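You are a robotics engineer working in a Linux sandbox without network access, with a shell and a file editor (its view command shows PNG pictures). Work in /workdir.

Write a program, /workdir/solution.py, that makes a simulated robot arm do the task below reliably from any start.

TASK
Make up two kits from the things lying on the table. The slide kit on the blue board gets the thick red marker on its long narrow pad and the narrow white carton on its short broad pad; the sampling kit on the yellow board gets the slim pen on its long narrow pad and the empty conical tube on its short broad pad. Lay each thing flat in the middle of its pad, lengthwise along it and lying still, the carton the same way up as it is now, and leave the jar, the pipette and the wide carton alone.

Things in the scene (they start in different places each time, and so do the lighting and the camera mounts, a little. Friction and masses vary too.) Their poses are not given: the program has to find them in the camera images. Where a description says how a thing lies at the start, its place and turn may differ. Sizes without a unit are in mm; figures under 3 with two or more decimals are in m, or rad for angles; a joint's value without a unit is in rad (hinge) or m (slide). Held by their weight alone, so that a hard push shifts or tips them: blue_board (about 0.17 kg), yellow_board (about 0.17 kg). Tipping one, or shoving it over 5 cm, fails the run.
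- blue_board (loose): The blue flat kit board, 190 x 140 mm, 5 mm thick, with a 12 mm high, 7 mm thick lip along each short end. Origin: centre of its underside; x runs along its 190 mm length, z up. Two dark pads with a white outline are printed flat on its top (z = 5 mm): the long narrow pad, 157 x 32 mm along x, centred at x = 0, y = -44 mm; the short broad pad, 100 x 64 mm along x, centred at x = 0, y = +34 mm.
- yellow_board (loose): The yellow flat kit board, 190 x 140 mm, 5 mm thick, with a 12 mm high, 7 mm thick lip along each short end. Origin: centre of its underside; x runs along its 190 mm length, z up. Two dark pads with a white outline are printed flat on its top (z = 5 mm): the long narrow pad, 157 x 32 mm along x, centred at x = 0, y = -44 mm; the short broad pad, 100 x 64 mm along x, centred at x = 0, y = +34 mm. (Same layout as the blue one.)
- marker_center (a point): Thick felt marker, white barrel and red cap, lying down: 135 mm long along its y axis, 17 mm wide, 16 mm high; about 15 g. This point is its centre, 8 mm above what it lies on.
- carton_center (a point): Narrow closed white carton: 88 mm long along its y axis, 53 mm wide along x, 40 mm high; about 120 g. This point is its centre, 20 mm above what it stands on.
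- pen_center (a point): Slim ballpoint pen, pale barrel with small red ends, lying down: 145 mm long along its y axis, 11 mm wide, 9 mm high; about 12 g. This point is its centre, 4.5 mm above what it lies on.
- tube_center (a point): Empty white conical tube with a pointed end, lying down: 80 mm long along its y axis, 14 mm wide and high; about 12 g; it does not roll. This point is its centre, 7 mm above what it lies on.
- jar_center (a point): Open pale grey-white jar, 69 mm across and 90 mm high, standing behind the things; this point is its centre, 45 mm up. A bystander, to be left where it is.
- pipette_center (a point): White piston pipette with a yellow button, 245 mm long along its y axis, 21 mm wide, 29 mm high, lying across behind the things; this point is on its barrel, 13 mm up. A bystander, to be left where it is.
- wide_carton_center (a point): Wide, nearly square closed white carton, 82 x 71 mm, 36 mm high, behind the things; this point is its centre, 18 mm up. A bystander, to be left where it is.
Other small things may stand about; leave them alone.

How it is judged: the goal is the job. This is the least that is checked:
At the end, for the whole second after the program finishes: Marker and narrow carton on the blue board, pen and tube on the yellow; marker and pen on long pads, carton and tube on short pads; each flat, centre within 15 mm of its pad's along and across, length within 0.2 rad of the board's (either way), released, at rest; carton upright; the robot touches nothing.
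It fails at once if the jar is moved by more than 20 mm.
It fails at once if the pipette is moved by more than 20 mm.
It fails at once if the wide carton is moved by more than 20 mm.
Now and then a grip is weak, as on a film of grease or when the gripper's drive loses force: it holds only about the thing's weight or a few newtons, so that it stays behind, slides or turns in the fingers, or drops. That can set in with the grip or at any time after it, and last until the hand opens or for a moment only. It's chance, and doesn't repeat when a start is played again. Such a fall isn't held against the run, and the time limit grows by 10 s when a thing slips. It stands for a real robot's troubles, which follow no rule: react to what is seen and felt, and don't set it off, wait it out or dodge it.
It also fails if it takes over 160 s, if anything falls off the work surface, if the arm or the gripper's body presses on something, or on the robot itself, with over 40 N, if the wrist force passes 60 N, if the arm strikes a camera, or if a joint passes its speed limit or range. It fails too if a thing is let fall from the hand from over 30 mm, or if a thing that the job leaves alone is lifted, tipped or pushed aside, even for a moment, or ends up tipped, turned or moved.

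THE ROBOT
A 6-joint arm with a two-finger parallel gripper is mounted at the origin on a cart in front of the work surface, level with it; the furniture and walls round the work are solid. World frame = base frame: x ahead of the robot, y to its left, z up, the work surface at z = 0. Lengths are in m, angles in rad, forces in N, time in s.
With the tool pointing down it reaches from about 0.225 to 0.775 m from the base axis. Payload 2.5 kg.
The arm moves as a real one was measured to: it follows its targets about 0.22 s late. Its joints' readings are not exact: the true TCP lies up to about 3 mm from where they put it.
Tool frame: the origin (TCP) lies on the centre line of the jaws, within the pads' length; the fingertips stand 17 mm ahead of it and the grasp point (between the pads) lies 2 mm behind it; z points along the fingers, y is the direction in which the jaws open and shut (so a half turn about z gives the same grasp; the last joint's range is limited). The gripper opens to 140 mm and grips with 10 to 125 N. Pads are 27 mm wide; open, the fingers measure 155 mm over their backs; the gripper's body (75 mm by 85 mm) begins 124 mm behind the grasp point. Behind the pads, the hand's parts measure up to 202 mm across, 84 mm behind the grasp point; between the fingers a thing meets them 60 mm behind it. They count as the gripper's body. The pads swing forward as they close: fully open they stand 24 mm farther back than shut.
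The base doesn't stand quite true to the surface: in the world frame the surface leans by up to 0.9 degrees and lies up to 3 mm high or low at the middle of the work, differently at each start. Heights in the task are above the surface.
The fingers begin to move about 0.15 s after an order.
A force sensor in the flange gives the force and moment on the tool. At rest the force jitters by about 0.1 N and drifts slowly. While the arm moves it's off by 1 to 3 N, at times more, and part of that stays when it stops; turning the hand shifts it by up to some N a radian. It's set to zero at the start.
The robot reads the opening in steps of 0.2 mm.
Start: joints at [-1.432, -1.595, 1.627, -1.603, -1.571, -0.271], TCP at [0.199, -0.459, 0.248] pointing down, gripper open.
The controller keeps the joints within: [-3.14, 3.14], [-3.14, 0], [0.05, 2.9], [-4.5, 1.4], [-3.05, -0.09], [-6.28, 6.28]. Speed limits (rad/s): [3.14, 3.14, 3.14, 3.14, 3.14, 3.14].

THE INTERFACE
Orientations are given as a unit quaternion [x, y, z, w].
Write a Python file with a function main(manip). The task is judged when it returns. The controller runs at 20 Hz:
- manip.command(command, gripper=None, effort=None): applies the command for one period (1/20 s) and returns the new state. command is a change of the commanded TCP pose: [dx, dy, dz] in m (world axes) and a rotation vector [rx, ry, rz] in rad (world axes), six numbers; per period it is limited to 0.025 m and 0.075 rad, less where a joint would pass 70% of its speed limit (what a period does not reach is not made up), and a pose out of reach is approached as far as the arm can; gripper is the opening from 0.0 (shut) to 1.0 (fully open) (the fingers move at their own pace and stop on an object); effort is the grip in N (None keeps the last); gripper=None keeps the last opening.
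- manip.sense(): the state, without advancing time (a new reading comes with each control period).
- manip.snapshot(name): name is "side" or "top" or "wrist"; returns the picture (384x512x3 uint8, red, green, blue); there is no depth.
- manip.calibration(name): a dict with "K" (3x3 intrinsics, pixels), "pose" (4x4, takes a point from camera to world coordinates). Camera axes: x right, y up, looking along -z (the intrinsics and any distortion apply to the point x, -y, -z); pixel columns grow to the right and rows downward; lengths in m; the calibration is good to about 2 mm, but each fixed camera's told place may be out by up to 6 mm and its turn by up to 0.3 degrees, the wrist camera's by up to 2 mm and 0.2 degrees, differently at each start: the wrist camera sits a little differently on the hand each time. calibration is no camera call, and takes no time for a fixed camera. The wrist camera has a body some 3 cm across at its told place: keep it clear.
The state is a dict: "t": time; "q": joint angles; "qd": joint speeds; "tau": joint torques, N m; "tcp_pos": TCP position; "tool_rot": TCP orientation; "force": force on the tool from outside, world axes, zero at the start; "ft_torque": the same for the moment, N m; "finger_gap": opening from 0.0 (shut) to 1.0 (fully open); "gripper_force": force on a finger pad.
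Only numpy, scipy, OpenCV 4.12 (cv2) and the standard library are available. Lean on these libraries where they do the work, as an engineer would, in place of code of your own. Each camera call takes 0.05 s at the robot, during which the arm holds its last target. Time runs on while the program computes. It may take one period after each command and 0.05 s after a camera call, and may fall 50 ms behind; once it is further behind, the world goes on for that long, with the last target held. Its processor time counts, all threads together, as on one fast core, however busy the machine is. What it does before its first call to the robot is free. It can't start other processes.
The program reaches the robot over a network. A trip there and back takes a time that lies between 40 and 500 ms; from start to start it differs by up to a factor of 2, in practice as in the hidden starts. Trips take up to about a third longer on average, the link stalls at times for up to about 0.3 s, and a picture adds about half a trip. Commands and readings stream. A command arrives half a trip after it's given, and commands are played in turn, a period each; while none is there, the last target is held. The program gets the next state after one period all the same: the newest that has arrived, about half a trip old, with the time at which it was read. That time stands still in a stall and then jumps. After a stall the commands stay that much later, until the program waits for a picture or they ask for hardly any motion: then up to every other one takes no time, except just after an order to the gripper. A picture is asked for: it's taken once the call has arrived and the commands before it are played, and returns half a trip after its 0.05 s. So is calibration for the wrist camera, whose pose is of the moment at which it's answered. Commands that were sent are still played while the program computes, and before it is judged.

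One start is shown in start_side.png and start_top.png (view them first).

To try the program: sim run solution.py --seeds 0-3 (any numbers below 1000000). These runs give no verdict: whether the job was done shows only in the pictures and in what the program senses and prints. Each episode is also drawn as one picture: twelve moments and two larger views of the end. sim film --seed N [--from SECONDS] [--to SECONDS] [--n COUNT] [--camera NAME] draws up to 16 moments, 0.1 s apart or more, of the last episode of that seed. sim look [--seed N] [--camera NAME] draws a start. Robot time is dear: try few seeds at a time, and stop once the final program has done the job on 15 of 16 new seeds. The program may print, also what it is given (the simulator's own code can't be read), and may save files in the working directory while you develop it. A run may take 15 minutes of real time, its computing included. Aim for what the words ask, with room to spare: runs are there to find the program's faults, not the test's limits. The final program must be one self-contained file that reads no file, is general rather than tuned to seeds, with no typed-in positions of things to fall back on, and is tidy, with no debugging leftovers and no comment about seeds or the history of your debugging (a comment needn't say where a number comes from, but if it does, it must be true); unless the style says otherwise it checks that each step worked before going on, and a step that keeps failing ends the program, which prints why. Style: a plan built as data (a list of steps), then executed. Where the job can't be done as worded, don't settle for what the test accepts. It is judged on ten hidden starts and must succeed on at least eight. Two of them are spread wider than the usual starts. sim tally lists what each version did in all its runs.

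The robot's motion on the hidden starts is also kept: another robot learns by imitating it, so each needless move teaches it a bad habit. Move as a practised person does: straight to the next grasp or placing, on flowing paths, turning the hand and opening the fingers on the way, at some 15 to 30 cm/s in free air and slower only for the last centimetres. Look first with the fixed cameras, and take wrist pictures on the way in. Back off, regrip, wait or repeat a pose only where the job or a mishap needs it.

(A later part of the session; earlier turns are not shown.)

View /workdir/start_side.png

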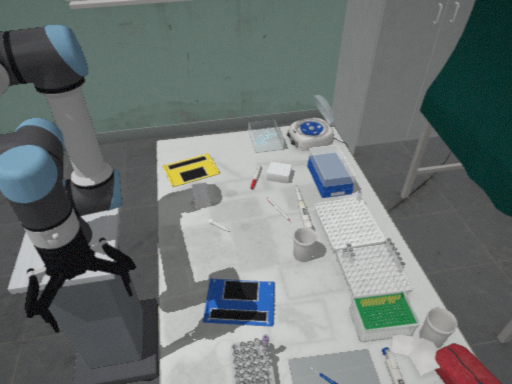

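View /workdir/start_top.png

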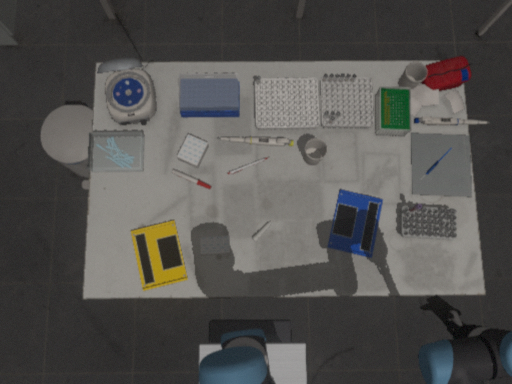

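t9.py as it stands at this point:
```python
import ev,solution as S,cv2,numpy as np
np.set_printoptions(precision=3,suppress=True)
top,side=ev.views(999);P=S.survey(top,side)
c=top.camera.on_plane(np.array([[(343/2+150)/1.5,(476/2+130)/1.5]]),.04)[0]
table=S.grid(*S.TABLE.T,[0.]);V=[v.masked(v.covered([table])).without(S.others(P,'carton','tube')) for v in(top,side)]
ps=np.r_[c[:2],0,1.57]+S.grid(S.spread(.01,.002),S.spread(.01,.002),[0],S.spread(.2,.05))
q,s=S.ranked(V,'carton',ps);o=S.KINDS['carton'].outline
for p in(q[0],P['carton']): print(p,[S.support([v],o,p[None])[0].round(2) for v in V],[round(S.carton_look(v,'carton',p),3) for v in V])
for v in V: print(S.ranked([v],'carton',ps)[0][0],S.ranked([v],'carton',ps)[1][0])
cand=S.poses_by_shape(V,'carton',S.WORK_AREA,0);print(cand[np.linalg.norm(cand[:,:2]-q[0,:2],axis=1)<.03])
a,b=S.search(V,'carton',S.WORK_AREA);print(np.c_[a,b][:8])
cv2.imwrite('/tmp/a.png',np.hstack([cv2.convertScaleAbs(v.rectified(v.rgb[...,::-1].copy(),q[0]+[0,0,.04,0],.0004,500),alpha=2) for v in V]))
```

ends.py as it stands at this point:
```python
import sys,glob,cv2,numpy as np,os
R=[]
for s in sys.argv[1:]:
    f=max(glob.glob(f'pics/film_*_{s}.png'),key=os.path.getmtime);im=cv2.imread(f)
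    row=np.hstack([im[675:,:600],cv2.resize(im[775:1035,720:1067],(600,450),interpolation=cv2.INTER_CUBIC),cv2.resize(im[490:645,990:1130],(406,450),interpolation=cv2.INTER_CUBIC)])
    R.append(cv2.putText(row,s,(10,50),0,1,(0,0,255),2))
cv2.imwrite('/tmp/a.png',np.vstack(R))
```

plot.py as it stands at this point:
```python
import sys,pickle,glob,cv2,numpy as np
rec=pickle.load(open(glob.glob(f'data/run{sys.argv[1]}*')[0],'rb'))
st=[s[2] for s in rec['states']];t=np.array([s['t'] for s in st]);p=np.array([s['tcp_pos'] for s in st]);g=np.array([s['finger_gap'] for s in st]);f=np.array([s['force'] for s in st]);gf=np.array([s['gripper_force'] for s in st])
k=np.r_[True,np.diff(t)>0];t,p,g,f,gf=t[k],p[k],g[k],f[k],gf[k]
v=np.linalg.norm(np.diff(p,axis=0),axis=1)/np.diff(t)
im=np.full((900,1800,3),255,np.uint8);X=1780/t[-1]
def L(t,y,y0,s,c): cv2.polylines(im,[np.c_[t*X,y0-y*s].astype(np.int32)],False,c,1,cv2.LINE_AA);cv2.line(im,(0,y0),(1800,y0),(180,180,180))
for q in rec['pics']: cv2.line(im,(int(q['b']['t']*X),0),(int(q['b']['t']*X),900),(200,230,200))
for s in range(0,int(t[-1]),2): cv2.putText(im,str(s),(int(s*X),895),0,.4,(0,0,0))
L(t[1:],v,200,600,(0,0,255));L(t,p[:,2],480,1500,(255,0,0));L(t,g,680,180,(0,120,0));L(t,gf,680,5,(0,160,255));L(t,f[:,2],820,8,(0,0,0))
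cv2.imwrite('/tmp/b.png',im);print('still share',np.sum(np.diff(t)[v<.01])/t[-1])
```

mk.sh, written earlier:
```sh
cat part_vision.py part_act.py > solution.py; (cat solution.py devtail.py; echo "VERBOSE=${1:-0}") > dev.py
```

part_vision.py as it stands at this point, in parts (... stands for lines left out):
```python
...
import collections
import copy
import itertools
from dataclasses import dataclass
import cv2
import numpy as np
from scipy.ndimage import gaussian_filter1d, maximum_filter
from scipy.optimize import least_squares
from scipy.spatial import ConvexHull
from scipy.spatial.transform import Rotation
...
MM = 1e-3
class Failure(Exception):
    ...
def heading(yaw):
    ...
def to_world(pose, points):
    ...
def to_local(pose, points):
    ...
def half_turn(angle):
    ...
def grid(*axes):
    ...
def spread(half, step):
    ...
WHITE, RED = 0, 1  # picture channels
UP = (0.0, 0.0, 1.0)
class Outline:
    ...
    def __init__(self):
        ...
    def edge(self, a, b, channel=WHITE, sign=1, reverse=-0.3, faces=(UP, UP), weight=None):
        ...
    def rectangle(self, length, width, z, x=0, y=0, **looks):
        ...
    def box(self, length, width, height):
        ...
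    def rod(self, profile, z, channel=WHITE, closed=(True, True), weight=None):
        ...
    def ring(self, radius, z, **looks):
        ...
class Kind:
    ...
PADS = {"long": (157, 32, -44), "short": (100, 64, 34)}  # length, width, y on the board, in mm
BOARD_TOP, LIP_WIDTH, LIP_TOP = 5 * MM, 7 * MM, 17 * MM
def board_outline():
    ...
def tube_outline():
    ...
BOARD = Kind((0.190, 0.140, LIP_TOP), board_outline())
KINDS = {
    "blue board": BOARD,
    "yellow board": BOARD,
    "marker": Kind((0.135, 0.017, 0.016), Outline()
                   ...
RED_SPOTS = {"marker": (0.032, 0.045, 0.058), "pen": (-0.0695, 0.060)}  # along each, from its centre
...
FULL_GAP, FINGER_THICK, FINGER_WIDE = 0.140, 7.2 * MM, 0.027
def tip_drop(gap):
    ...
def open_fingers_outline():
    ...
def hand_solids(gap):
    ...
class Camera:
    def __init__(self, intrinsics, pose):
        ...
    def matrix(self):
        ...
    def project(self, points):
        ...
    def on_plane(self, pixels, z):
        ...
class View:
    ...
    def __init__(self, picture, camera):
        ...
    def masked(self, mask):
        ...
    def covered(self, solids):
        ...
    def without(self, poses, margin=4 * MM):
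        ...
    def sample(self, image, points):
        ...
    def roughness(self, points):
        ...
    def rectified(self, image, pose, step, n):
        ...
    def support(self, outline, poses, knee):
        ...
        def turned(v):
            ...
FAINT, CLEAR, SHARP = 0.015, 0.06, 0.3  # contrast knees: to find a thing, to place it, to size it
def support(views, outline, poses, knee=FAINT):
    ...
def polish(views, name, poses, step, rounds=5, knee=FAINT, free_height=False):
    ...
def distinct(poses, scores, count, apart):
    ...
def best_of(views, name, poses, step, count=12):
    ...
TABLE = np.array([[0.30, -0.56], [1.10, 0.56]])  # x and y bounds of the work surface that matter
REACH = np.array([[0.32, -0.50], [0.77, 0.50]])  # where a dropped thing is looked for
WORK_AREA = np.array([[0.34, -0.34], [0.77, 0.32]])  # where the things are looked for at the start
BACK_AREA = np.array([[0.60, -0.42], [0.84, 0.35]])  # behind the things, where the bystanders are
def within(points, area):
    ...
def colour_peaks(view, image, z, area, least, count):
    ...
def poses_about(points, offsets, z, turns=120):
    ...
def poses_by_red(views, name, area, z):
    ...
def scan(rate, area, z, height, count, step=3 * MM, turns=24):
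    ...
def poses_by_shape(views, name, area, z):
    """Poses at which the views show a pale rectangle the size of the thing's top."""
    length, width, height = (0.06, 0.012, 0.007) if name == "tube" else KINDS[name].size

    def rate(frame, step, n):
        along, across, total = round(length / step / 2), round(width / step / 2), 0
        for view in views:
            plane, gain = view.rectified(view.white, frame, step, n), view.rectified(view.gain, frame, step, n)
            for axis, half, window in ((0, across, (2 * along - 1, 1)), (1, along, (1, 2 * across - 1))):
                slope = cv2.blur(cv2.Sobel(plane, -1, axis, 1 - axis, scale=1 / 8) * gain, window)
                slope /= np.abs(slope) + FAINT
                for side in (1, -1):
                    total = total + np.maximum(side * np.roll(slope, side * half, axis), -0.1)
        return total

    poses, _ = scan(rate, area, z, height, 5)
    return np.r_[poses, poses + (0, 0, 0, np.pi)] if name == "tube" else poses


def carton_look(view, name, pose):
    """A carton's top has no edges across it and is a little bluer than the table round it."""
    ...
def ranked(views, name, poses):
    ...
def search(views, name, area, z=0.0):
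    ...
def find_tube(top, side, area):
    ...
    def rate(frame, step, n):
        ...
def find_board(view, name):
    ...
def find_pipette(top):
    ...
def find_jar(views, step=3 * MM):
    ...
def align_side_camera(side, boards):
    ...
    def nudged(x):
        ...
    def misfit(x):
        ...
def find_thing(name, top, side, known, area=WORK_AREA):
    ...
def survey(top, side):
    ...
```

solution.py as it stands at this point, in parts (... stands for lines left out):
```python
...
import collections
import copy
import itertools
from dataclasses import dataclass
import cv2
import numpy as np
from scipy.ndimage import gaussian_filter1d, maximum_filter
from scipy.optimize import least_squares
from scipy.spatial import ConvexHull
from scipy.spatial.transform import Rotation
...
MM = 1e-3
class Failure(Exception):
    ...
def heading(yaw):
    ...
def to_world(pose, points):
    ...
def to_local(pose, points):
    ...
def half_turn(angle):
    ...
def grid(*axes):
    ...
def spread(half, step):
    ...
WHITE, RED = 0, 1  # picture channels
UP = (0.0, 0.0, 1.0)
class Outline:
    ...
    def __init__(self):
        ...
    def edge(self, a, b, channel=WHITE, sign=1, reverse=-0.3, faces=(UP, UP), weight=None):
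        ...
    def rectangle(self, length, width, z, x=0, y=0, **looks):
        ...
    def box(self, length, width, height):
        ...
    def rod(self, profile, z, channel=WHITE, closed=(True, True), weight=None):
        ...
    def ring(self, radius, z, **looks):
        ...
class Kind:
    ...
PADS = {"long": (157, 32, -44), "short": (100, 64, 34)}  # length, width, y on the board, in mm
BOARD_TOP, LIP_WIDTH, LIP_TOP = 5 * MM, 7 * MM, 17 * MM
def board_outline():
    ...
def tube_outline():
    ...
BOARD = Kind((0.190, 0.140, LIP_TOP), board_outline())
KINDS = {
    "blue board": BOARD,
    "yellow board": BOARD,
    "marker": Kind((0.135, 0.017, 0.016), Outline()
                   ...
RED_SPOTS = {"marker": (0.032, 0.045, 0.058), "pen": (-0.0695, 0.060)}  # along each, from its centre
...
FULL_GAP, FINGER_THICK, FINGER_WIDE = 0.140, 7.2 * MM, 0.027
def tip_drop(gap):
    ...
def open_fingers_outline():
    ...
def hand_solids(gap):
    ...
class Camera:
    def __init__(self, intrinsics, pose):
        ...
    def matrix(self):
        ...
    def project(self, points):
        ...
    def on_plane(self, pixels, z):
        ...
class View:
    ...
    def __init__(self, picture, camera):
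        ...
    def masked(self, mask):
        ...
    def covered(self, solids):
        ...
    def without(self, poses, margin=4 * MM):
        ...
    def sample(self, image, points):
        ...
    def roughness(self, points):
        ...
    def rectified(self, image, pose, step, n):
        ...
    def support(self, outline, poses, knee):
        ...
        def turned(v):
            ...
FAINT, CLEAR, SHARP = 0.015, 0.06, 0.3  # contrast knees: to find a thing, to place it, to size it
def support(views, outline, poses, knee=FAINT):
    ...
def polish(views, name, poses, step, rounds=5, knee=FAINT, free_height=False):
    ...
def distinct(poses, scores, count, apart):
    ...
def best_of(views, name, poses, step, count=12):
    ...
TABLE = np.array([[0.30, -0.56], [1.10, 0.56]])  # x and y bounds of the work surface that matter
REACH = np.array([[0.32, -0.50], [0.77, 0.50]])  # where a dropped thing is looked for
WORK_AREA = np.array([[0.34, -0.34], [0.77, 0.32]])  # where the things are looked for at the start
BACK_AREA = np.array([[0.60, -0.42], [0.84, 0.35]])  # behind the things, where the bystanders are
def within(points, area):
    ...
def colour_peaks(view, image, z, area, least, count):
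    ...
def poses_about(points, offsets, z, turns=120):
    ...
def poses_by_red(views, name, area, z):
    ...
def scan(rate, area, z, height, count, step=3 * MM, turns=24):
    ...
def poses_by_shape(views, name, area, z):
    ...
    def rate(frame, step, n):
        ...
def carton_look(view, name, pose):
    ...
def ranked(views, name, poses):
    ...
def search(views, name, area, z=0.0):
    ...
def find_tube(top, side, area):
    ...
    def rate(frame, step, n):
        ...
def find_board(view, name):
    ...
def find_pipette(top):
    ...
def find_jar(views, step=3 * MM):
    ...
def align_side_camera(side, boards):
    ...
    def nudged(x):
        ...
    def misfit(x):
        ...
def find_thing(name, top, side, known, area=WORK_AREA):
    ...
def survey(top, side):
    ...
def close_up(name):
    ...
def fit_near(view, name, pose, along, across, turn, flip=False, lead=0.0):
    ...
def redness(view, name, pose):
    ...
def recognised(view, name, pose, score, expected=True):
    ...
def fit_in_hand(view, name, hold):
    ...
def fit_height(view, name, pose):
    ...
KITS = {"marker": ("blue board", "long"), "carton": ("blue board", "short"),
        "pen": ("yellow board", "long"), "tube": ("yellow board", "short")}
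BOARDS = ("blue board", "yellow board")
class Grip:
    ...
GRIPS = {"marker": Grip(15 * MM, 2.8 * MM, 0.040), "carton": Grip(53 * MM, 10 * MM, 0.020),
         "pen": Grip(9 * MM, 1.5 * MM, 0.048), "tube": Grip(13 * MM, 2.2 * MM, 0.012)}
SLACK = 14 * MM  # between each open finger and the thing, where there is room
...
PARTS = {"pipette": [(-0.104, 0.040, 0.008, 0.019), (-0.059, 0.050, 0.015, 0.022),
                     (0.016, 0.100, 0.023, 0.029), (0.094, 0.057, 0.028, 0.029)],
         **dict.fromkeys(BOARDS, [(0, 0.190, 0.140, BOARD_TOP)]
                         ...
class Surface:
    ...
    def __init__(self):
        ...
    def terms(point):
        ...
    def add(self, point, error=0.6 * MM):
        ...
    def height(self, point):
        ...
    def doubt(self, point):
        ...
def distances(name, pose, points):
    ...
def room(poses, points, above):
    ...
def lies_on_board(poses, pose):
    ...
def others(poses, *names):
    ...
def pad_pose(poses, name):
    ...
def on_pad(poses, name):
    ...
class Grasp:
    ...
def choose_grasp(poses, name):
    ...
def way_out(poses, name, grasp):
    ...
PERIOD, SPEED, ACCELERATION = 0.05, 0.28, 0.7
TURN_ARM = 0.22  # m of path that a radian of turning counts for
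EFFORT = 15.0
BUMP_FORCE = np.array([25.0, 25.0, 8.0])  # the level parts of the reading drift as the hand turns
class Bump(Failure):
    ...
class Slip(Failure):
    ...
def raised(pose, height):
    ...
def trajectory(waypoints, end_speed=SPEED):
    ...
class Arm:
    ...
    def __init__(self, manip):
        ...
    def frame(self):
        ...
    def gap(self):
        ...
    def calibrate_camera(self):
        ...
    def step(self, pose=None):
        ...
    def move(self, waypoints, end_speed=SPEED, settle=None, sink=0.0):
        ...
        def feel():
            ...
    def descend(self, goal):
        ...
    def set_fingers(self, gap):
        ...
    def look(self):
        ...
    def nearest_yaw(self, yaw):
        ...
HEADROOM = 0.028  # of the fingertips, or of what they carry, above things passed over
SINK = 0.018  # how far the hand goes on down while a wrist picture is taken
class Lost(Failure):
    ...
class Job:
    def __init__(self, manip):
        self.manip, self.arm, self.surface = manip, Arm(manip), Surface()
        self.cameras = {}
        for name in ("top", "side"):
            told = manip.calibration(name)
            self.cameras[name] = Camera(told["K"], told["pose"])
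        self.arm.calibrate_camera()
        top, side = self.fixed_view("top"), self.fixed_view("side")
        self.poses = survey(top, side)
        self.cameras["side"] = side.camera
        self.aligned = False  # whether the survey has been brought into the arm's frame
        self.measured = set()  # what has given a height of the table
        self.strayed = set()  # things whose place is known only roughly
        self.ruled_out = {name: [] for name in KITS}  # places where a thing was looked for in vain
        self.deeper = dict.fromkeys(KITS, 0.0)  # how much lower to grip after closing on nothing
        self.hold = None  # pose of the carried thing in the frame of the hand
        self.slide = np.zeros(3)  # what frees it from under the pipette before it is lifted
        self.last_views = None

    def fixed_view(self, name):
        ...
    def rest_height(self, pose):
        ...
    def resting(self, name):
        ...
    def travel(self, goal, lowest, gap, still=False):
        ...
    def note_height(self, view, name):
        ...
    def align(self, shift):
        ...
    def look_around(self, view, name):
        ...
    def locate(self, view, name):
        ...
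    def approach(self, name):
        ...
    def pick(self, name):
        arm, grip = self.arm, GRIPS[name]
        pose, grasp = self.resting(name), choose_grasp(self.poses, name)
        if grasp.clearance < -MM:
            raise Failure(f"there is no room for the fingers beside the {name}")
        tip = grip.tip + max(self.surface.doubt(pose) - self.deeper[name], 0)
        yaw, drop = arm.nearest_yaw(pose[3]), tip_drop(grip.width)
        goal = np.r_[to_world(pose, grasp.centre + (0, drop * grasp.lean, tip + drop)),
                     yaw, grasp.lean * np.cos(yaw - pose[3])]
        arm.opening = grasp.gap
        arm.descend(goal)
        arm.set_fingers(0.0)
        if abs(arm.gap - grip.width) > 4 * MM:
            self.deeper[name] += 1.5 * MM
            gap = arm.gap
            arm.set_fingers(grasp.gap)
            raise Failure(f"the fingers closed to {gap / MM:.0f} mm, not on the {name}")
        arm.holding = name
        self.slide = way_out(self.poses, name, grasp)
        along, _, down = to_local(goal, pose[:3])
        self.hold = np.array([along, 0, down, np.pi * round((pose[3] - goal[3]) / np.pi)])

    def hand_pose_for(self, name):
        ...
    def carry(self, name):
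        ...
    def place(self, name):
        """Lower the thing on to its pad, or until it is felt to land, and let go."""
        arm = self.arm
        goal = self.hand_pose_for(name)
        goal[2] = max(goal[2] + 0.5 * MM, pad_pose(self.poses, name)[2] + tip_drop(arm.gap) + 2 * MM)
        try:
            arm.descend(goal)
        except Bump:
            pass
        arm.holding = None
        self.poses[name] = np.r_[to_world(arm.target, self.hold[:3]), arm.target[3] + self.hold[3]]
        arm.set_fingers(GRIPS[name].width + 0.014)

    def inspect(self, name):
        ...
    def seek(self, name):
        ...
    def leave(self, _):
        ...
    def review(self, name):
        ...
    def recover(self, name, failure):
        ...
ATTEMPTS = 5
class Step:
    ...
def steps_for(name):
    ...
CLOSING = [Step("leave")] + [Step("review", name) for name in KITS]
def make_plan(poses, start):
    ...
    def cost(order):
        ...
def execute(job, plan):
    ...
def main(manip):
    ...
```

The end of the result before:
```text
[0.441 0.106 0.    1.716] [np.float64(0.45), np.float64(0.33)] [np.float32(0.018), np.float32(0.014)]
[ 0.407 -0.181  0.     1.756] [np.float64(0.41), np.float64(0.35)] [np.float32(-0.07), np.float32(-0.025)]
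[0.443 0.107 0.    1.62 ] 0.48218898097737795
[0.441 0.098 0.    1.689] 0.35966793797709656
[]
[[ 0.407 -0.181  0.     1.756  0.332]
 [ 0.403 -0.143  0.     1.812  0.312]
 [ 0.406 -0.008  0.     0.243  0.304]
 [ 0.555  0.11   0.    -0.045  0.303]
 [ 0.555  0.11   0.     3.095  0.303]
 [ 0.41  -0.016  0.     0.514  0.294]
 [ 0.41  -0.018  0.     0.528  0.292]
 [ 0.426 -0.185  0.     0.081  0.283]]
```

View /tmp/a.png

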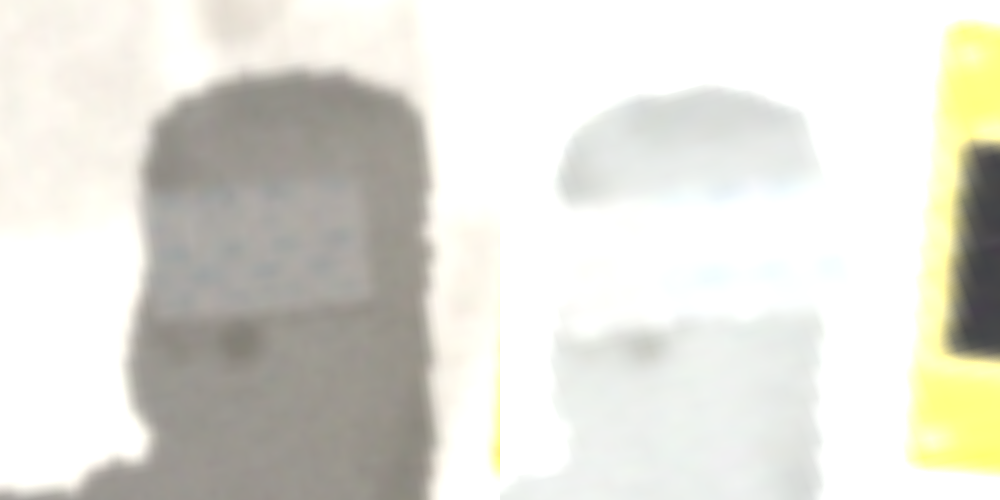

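```bash
cd /workdir; export OMP_NUM_THREADS=1 OPENBLAS_NUM_THREADS=1; cat diff.py; python3 ev.py >/tmp/ev0.txt; cp /tmp/poses.pkl /tmp/old.pkl; cat /tmp/ev0.txt | cut -c1-260
sed -i 's/poses, _ = scan(rate, area, z, height, 5)/poses, _ = scan(rate, area, z, height, 15)/' part_vision.py; sh mk.sh; python3 t9.py | tail -12; python3 ev.py | cut -c1-260; python3 diff.py
```

```text
import pickle,numpy as np
A=pickle.load(open('/tmp/old.pkl','rb'));B=pickle.load(open('/tmp/poses.pkl','rb'))
for n in A[0]:
    print(n,[s for s in B if s in A and (n not in B[s] or np.linalg.norm(A[s][n][:2]-B[s][n][:2])>.012 or (n!='jar' and abs(np.sin(A[s][n][3]-B[s][n][3]))>.15))])
time 1.0254708187018633
blue board score pct [0.41 0.44 0.67] 143:0.05/0.52 121:0.09/0.53 70:0.09/0.48 26:0.10/0.55 133:0.12/0.51 56:0.13/0.58 107:0.15/0.56 145:0.41/0.41 41:0.41/0.41 10:0.41/0.41
yellow board score pct [0.39 0.42 0.48] 154:0.12/0.56 22:0.39/0.39 115:0.40/0.40 142:0.41/0.41 147:0.41/0.41 39:0.41/0.41 106:0.41/0.41 124:0.41/0.41 7:0.42/0.42 12:0.42/0.42
marker score pct [0.49 0.56 0.74] 155:0.05/0.49 82:0.06/0.54 12:0.08/0.59 6:0.09/0.53 80:0.09/0.56 39:0.09/0.51 79:0.09/0.51 15:0.11/0.58 62:0.11/0.57 143:0.12/0.51
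pen score pct [0.29 0.38 0.56] 51:0.29/0.29 8:0.32/0.32 93:0.33/0.33 35:0.35/0.35 15:0.35/0.35 158:0.35/0.35 62:0.37/0.37 61:0.37/0.37 153:0.38/0.38 150:0.38/0.38
pipette score pct [0.44 0.55 0.68] 24:0.09/0.49 111:0.10/0.51 155:0.10/0.58 33:0.14/0.58 136:0.14/0.59 14:0.15/0.69 4:0.15/0.56 77:0.15/0.46 82:0.16/0.57 95:0.16/0.55
jar score pct [0.39 0.46 0.51] 151:0.00/0.39 111:0.01/0.42 45:0.01/0.47 96:0.02/0.47 138:0.02/0.47 999:0.02/0.47 148:0.02/0.49 48:0.04/0.53 86:0.04/0.47 17:0.04/0.45
tube score pct [0.16 0.24 0.4 ] 65:0.03/0.16 120:0.06/0.17 152:0.07/0.22 999:0.09/0.23 84:0.10/0.24 102:0.11/0.22 111:0.11/0.24 7:0.11/0.22 71:0.12/0.21 121:0.12/0.24
carton score pct [0.33 0.42 0.57] 999:0.03/0.33 90:0.08/0.42 117:0.09/0.38 151:0.12/0.41 155:0.14/0.49 94:0.14/0.41 114:0.18/0.42 120:0.18/0.42 24:0.19/0.41 4:0.19/0.42
wide carton score pct [0.41 0.49 0.58] 150:0.04/0.49 51:0.07/0.55 64:0.07/0.50 114:0.07/0.46 15:0.08/0.47 95:0.10/0.50 16:0.10/0.51 4:0.13/0.47 126:0.13/0.56 6:0.13/0.52
 [0.436 0.108 0.    1.963]
 [0.444 0.102 0.    1.178]
 [0.449 0.128 0.    0.524]
 [0.449 0.126 0.    0.654]]
[[ 0.441  0.107  0.     1.717  0.407]
 [ 0.442  0.108  0.     1.616  0.395]
 [ 0.407 -0.181  0.     1.756  0.332]
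 [ 0.403 -0.143  0.     1.812  0.312]
 [ 0.406 -0.008  0.     0.243  0.304]
 [ 0.555  0.11   0.    -0.045  0.303]
 [ 0.418 -0.121  0.     0.107  0.303]
 [ 0.555  0.11   0.     3.095  0.303]]
time 1.028691217981366
blue board score pct [0.41 0.44 0.67] 143:0.05/0.52 121:0.09/0.53 70:0.09/0.48 26:0.10/0.55 133:0.12/0.51 56:0.13/0.58 107:0.15/0.56 145:0.41/0.41 41:0.41/0.41 10:0.41/0.41
yellow board score pct [0.39 0.42 0.48] 154:0.12/0.56 22:0.39/0.39 115:0.40/0.40 142:0.41/0.41 147:0.41/0.41 39:0.41/0.41 106:0.41/0.41 124:0.41/0.41 7:0.42/0.42 12:0.42/0.42
marker score pct [0.49 0.56 0.74] 155:0.05/0.49 82:0.06/0.54 12:0.08/0.59 6:0.09/0.53 80:0.09/0.56 39:0.09/0.51 79:0.09/0.51 15:0.11/0.58 62:0.11/0.57 143:0.12/0.51
pen score pct [0.29 0.38 0.56] 51:0.29/0.29 8:0.32/0.32 93:0.33/0.33 35:0.35/0.35 15:0.35/0.35 158:0.35/0.35 62:0.37/0.37 61:0.37/0.37 153:0.38/0.38 150:0.38/0.38
pipette score pct [0.44 0.55 0.68] 24:0.09/0.49 111:0.10/0.51 155:0.10/0.58 33:0.14/0.58 136:0.14/0.59 14:0.15/0.69 4:0.15/0.56 77:0.15/0.46 82:0.16/0.57 95:0.16/0.55
jar score pct [0.39 0.46 0.51] 151:0.00/0.39 111:0.01/0.42 45:0.01/0.47 96:0.02/0.47 138:0.02/0.47 999:0.02/0.47 148:0.02/0.49 48:0.04/0.53 86:0.04/0.47 17:0.04/0.45
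tube score pct [0.16 0.24 0.4 ] 65:0.03/0.16 120:0.06/0.17 152:0.07/0.22 84:0.10/0.24 102:0.11/0.22 111:0.11/0.24 999:0.11/0.23 7:0.11/0.22 71:0.12/0.21 121:0.12/0.24
carton score pct [0.38 0.42 0.57] 999:0.06/0.39 94:0.08/0.41 90:0.08/0.42 117:0.09/0.38 151:0.12/0.41 155:0.14/0.49 64:0.16/0.44 4:0.17/0.42 5:0.18/0.42 114:0.18/0.42
wide carton score pct [0.41 0.49 0.58] 150:0.04/0.49 51:0.07/0.55 64:0.07/0.50 114:0.07/0.46 15:0.08/0.47 95:0.10/0.50 16:0.10/0.51 4:0.13/0.47 126:0.13/0.56 6:0.13/0.52
blue board []
yellow board []
pen []
pipette []
jar []
wide carton []
carton [999]
marker []
tube []
```

```bash
cd /workdir; export OMP_NUM_THREADS=1 OPENBLAS_NUM_THREADS=1
python3 - <<'E'
a=open('part_act.py').read()
x='''            raise Failure(f"the fingers closed to {gap / MM:.0f} mm, not on the {name}")
'''
assert x in a
a=a.replace(x,'''            mistaken = name not in RED_SPOTS and gap < 3 * MM and self.deeper[name] > 2 * MM  # twice on nothing
            raise (Lost if mistaken else Failure)(f"the fingers closed to {gap / MM:.0f} mm, not on the {name}")
''')
open('part_act.py','w').write(a)
E
sh mk.sh; python3 t8.py | cut -c1-150; md5sum solution.py; sim run solution.py --seeds 300-303 | grep -v drawn; python3 ends.py 300 301 302 303; sim tally | tail -1
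```

View /tmp/a.png

```text
marker true 25 min 0.5 missed [(0.68, '007', 11)] time 0.07
   false 105 2 [(0.36, '012', 12), (0.35, '013', 11)]
carton true 24 min 0.0 missed [(0.0, '009', 7), (0.0, '016', 8)] time 0.11
   false 105 6 [(0.72, '013', 8), (0.67, '006', 3), (0.66, '010', 8), (0.64, '012', 12), (0.59, '014', 14), (0.59, '010', 3)]
pen true 25 min 0.53 missed [] time 0.04
   false 105 1 [(0.34, '006', 3)]
tube true 31 min 0.0 missed [(0.0, '015', 12), (0.0, '015', 14), (0.78, '016', 20)] time 0.1
   false 105 9 [(0.78, '016', 20), (0.64, '009', 9), (0.62, '014', 9), (0.61, '007', 11), (0.61, '007', 5), (0.6, '015', 5), (0.59, '016', 23), (0.59,
f8f094e1ef566164c1573eaca21e18c2  solution.py
seed 300: ran (39.53 s, 1.97 s of it while the program computed)
  peaks (forces smoothed over 0.04 s; joint_speed as a share of its limit): {'wrist_N': 3.55, 'joint_speed': 0.36}
  printed:
    Both kits are made up.
seed 301: ran (39.81 s, 1.85 s of it while the program computed)
  peaks (forces smoothed over 0.04 s; joint_speed as a share of its limit): {'wrist_N': 25.37, 'joint_speed': 0.42}
  printed:
    Both kits are made up.
seed 302: ran (40.59 s, 2.36 s of it while the program computed)
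  peaks (forces smoothed over 0.04 s; joint_speed as a share of its limit): {'wrist_N': 4.61, 'joint_speed': 0.37}
  printed:
    Both kits are made up.
seed 303: ran (37.32 s, 1.88 s of it while the program computed)
  peaks (forces smoothed over 0.04 s; joint_speed as a share of its limit): {'wrist_N': 3.07, 'joint_speed': 0.24}
  printed:
    Both kits are made up.
4 run
version 10, solution.py as it stands: 4 runs, on seeds 300-303; peak wrist force 25 N, highest fall 0 mm, largest shift of a thing to be left alone 0 mm
```

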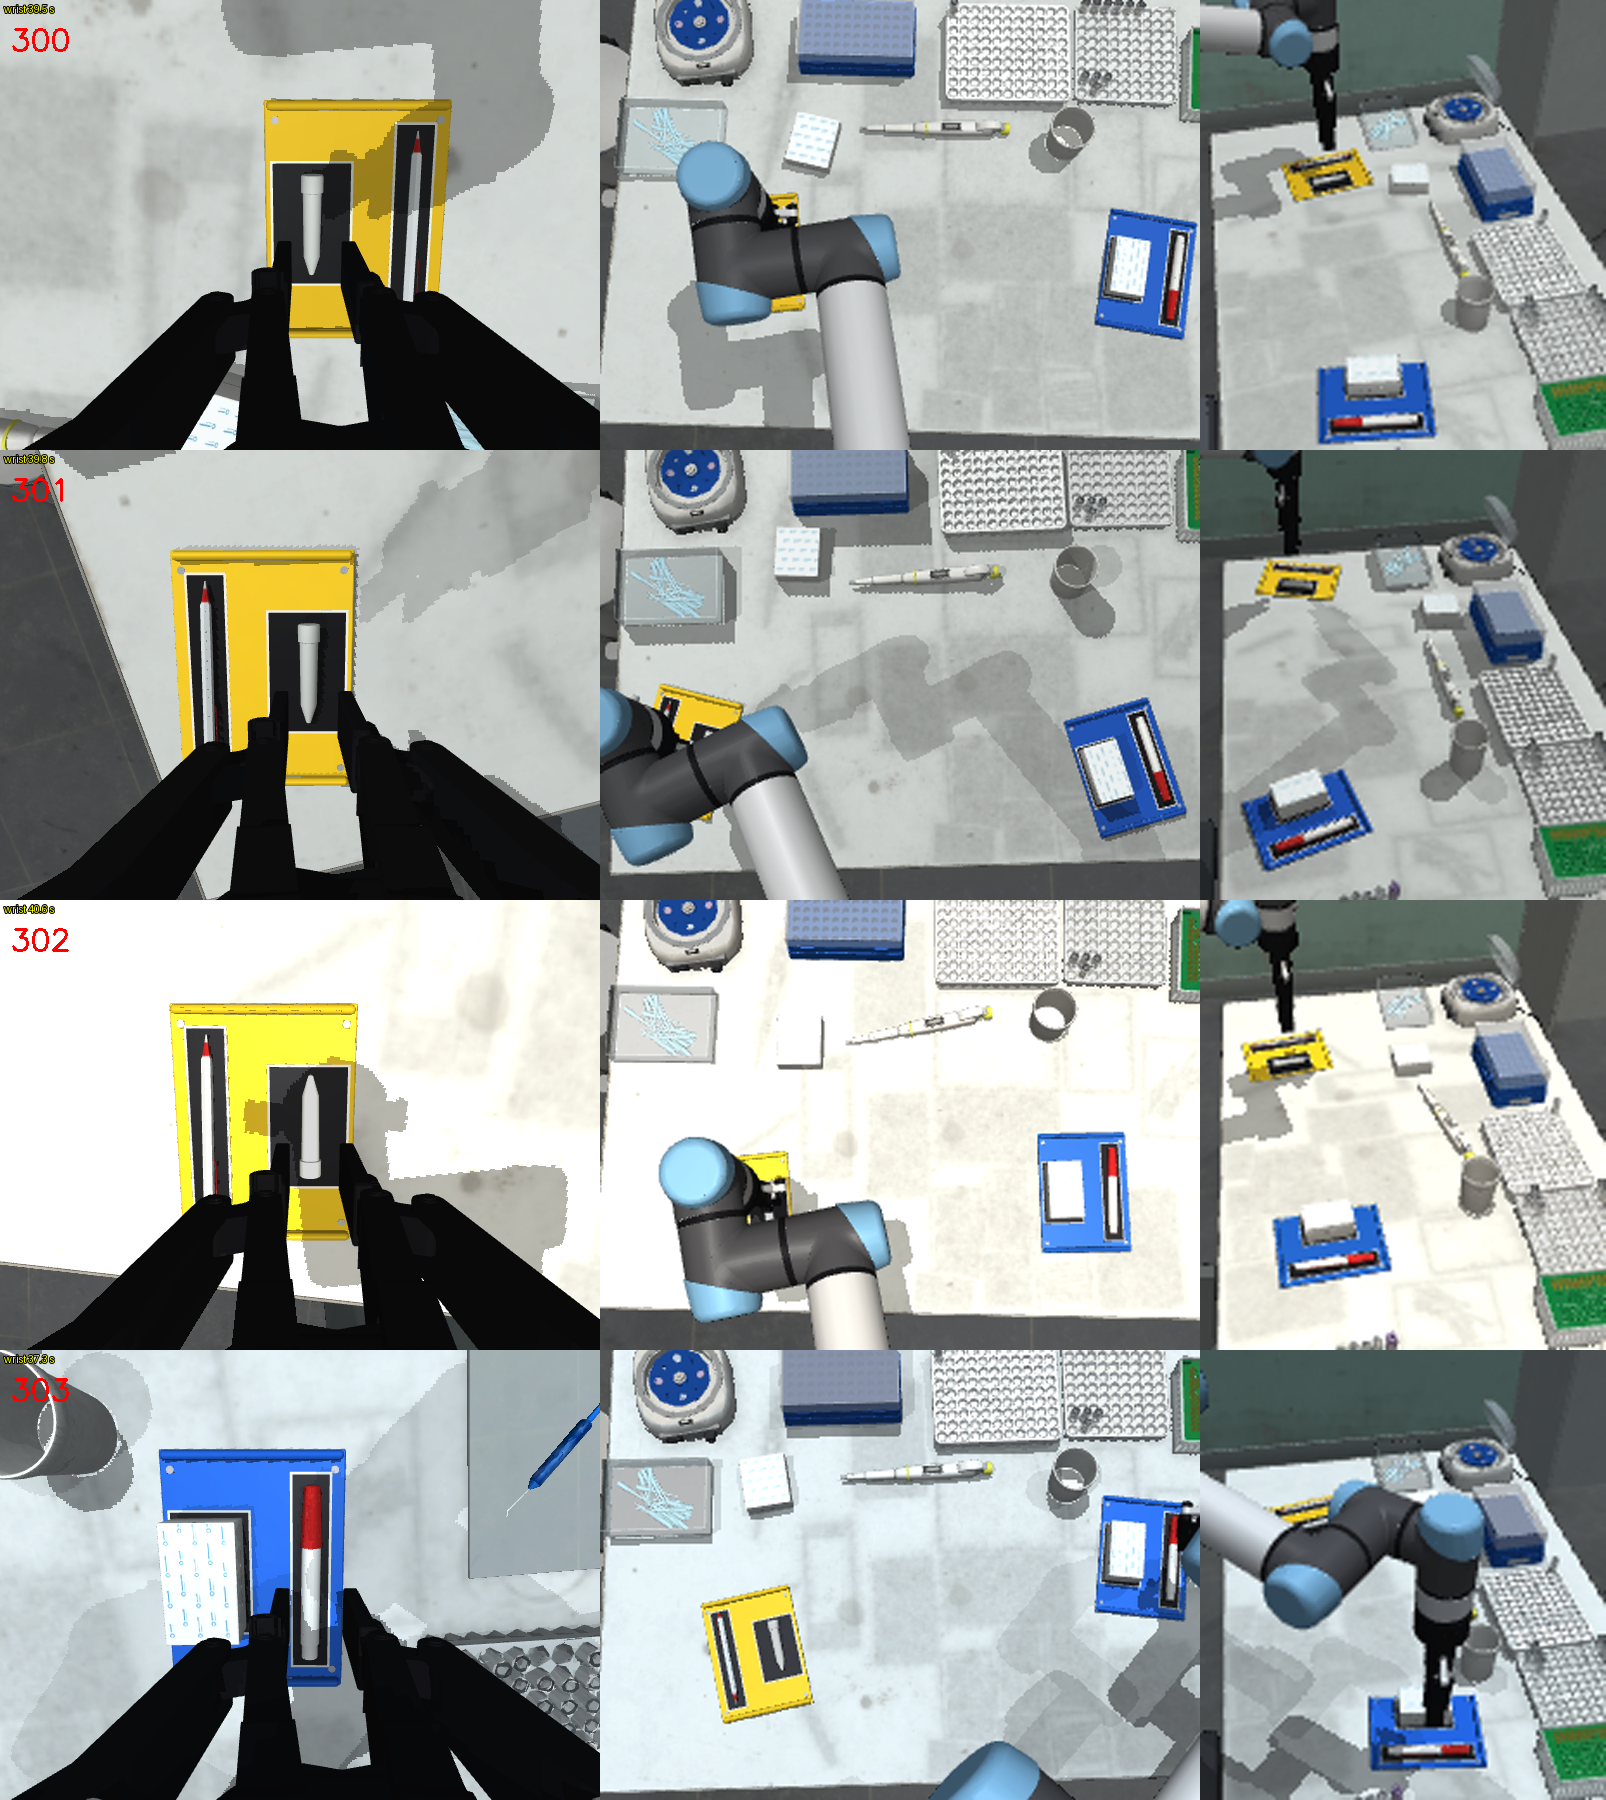

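```bash
cd /workdir; export OMP_NUM_THREADS=1; sim run dev.py --seeds 301 | grep -v drawn; python3 plot.py 017
```

View /tmp/b.png

```text
seed 301: ran (40.37 s, 2.33 s of it while the program computed)
  peaks (forces smoothed over 0.04 s; joint_speed as a share of its limit): {'wrist_N': 20.86, 'joint_speed': 0.42}
  printed:
    Both kits are made up.
    pick carton 4.8-6.4 gap=52.4 tip=12.3 doubt=2.4 at=[ 557.3 -112.6   27.  -966.5    0. ] Fz=2.5
       hand carton [0. 0. 0.] s=0.43
       height blue board [ 434.3 -293.9    3.2  272.2]
    inspect carton 10.0-10.6 OFF=[ 0.2  0.9 -0.3] 0.001
       height pen [503.3 159.6   2.  688.1]
    pick pen 13.3-14.8 gap=8.1 tip=2.1 doubt=0.6 at=[503.3 159.6  21.  688.1   0. ] Fz=1.8
       hand pen [0.5 0.5 0. ] s=0.52
       height yellow board [ 475.8  402.8    2.2 2871.9]
    inspect pen 18.8-19.4 OFF=[ 0.8 -1.2 -0.3] -0.014
    pick marker 22.2-23.6 gap=14.4 tip=3.1 doubt=0.3 at=[465.2  56.3  22.6 760.7   0. ] Fz=2.8
       hand marker [-0.5  0.   0. ] s=0.55
    inspect marker 27.8-28.4 OFF=[-0.2  0.3  0. ] -0.002
    pick tube 30.8-32.5 gap=12.4 tip=3.7 doubt=1.5 at=[664.  -61.5  22.4 321.9   0. ] Fz=1.6
       hand tube [2.  0.5 0. ] s=0.62
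    inspect tube 36.8-37.4 OFF=[ 0.4 -0.8  0.1] 0.021
    moved: pipette 0.2mm 0.001 (0.68/0.69); wide carton 0.1mm 0.000 (0.69/0.69); jar 0.2mm 0.000 (0.58/0.58); blue board 0.3mm 0.002 (0.76/0.52); yellow board 1.3mm 0.017 (0.82/0.41)
    saved 017_556
1 run
still share 0.19493572181794888
```

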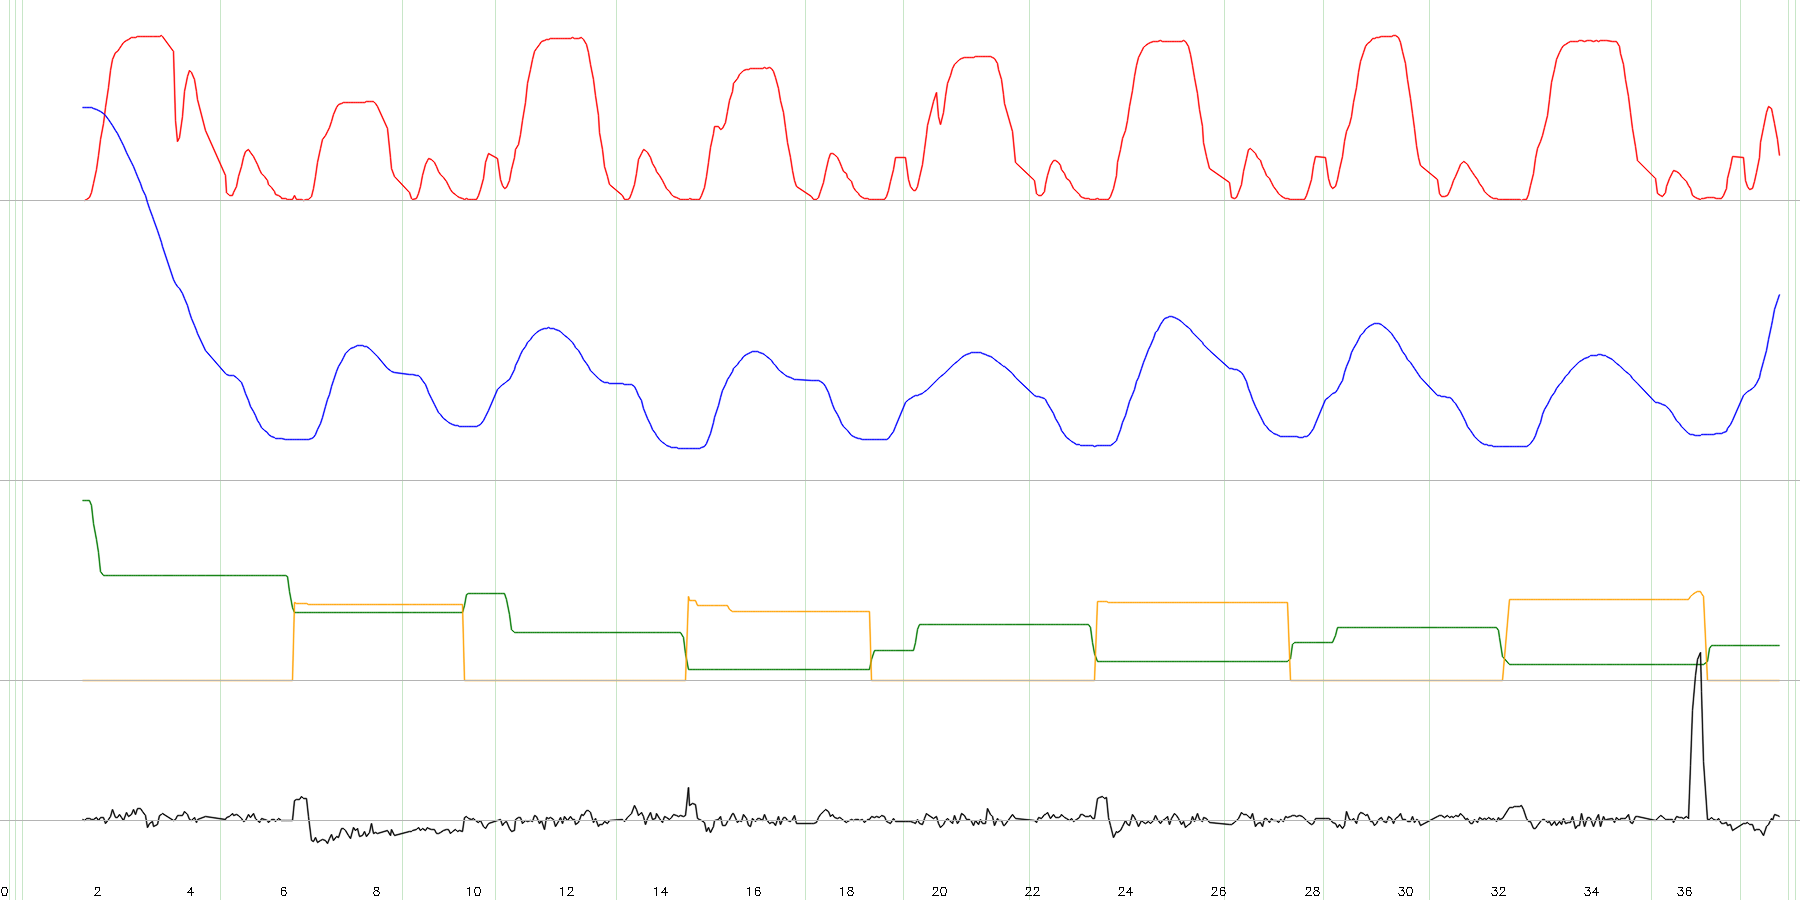

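```bash
cd /workdir; export OMP_NUM_THREADS=1 OPENBLAS_NUM_THREADS=1
python3 - <<'E'
a=open('part_act.py').read()
def rep(s,x,y):
    assert s.count(x)==1,x
    return s.replace(x,y)
a=rep(a,'''        self.slide = np.zeros(3)  # what''','''        self.source = None  # its pose on the table, as known when it was gripped
        self.slide = np.zeros(3)  # what''')
a=rep(a,"        arm.holding = name\n","        arm.holding, self.source = name, pose\n")
a=rep(a,'''        goal[2] = max(goal[2] + 0.5 * MM, pad_pose''','''        # if the table was lower at the grasp than was thought, the thing hangs that much lower
        hang = self.source[2] - self.rest_height(self.source) + self.surface.doubt(self.source)
        goal[2] = max(goal[2] + hang + 0.5 * MM, pad_pose''')
open('part_act.py','w').write(a)
E
sh mk.sh; grep -n -A16 "def place" solution.py; md5sum solution.py; sim run solution.py --seeds 301,400-402 | grep -v drawn; python3 ends.py 301 400 401 402; sim tally | tail -1
```

View /tmp/a.png

```text
1120:    def place(self, name):
1121-        """Lower the thing on to its pad, or until it is felt to land, and let go."""
1122-        arm = self.arm
1123-        goal = self.hand_pose_for(name)
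1124-        # if the table was lower at the grasp than was thought, the thing hangs that much lower
1125-        hang = self.source[2] - self.rest_height(self.source) + self.surface.doubt(self.source)
1126-        goal[2] = max(goal[2] + hang + 0.5 * MM, pad_pose(self.poses, name)[2] + tip_drop(arm.gap) + 2 * MM)
1127-        try:
1128-            arm.descend(goal)
1129-        except Bump:
1130-            pass
1131-        arm.holding = None
1132-        self.poses[name] = np.r_[to_world(arm.target, self.hold[:3]), arm.target[3] + self.hold[3]]
1133-        arm.set_fingers(GRIPS[name].width + 0.014)
1134-
1135-    def inspect(self, name):
1136-        """Start upwards, and see on the way that the thing lies as it should."""
437d417bcf3db4bb19b7c349cbbd2e34  solution.py
seed 301: ran (39.84 s, 1.84 s of it while the program computed)
  peaks (forces smoothed over 0.04 s; joint_speed as a share of its limit): {'wrist_N': 5.41, 'joint_speed': 0.42}
  printed:
    Both kits are made up.
seed 400: ran (41.58 s, 1.96 s of it while the program computed)
  peaks (forces smoothed over 0.04 s; joint_speed as a share of its limit): {'wrist_N': 2.91, 'joint_speed': 0.38}
  printed:
    Both kits are made up.
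seed 401: ran (43.6 s, 1.97 s of it while the program computed)
  peaks (forces smoothed over 0.04 s; joint_speed as a share of its limit): {'wrist_N': 3.03, 'joint_speed': 0.39}
  printed:
    Both kits are made up.
seed 402: ran (43.99 s, 1.97 s of it while the program computed)
  peaks (forces smoothed over 0.04 s; joint_speed as a share of its limit): {'wrist_N': 3.08, 'joint_speed': 0.28}
  printed:
    carry: the pen slipped out of the fingers
    Both kits are made up.
4 run
version 12, solution.py as it stands: 4 runs, on seeds 301,400-402; peak wrist force 5 N, highest fall 1 mm, largest shift of a thing to be left alone 0 mm
```

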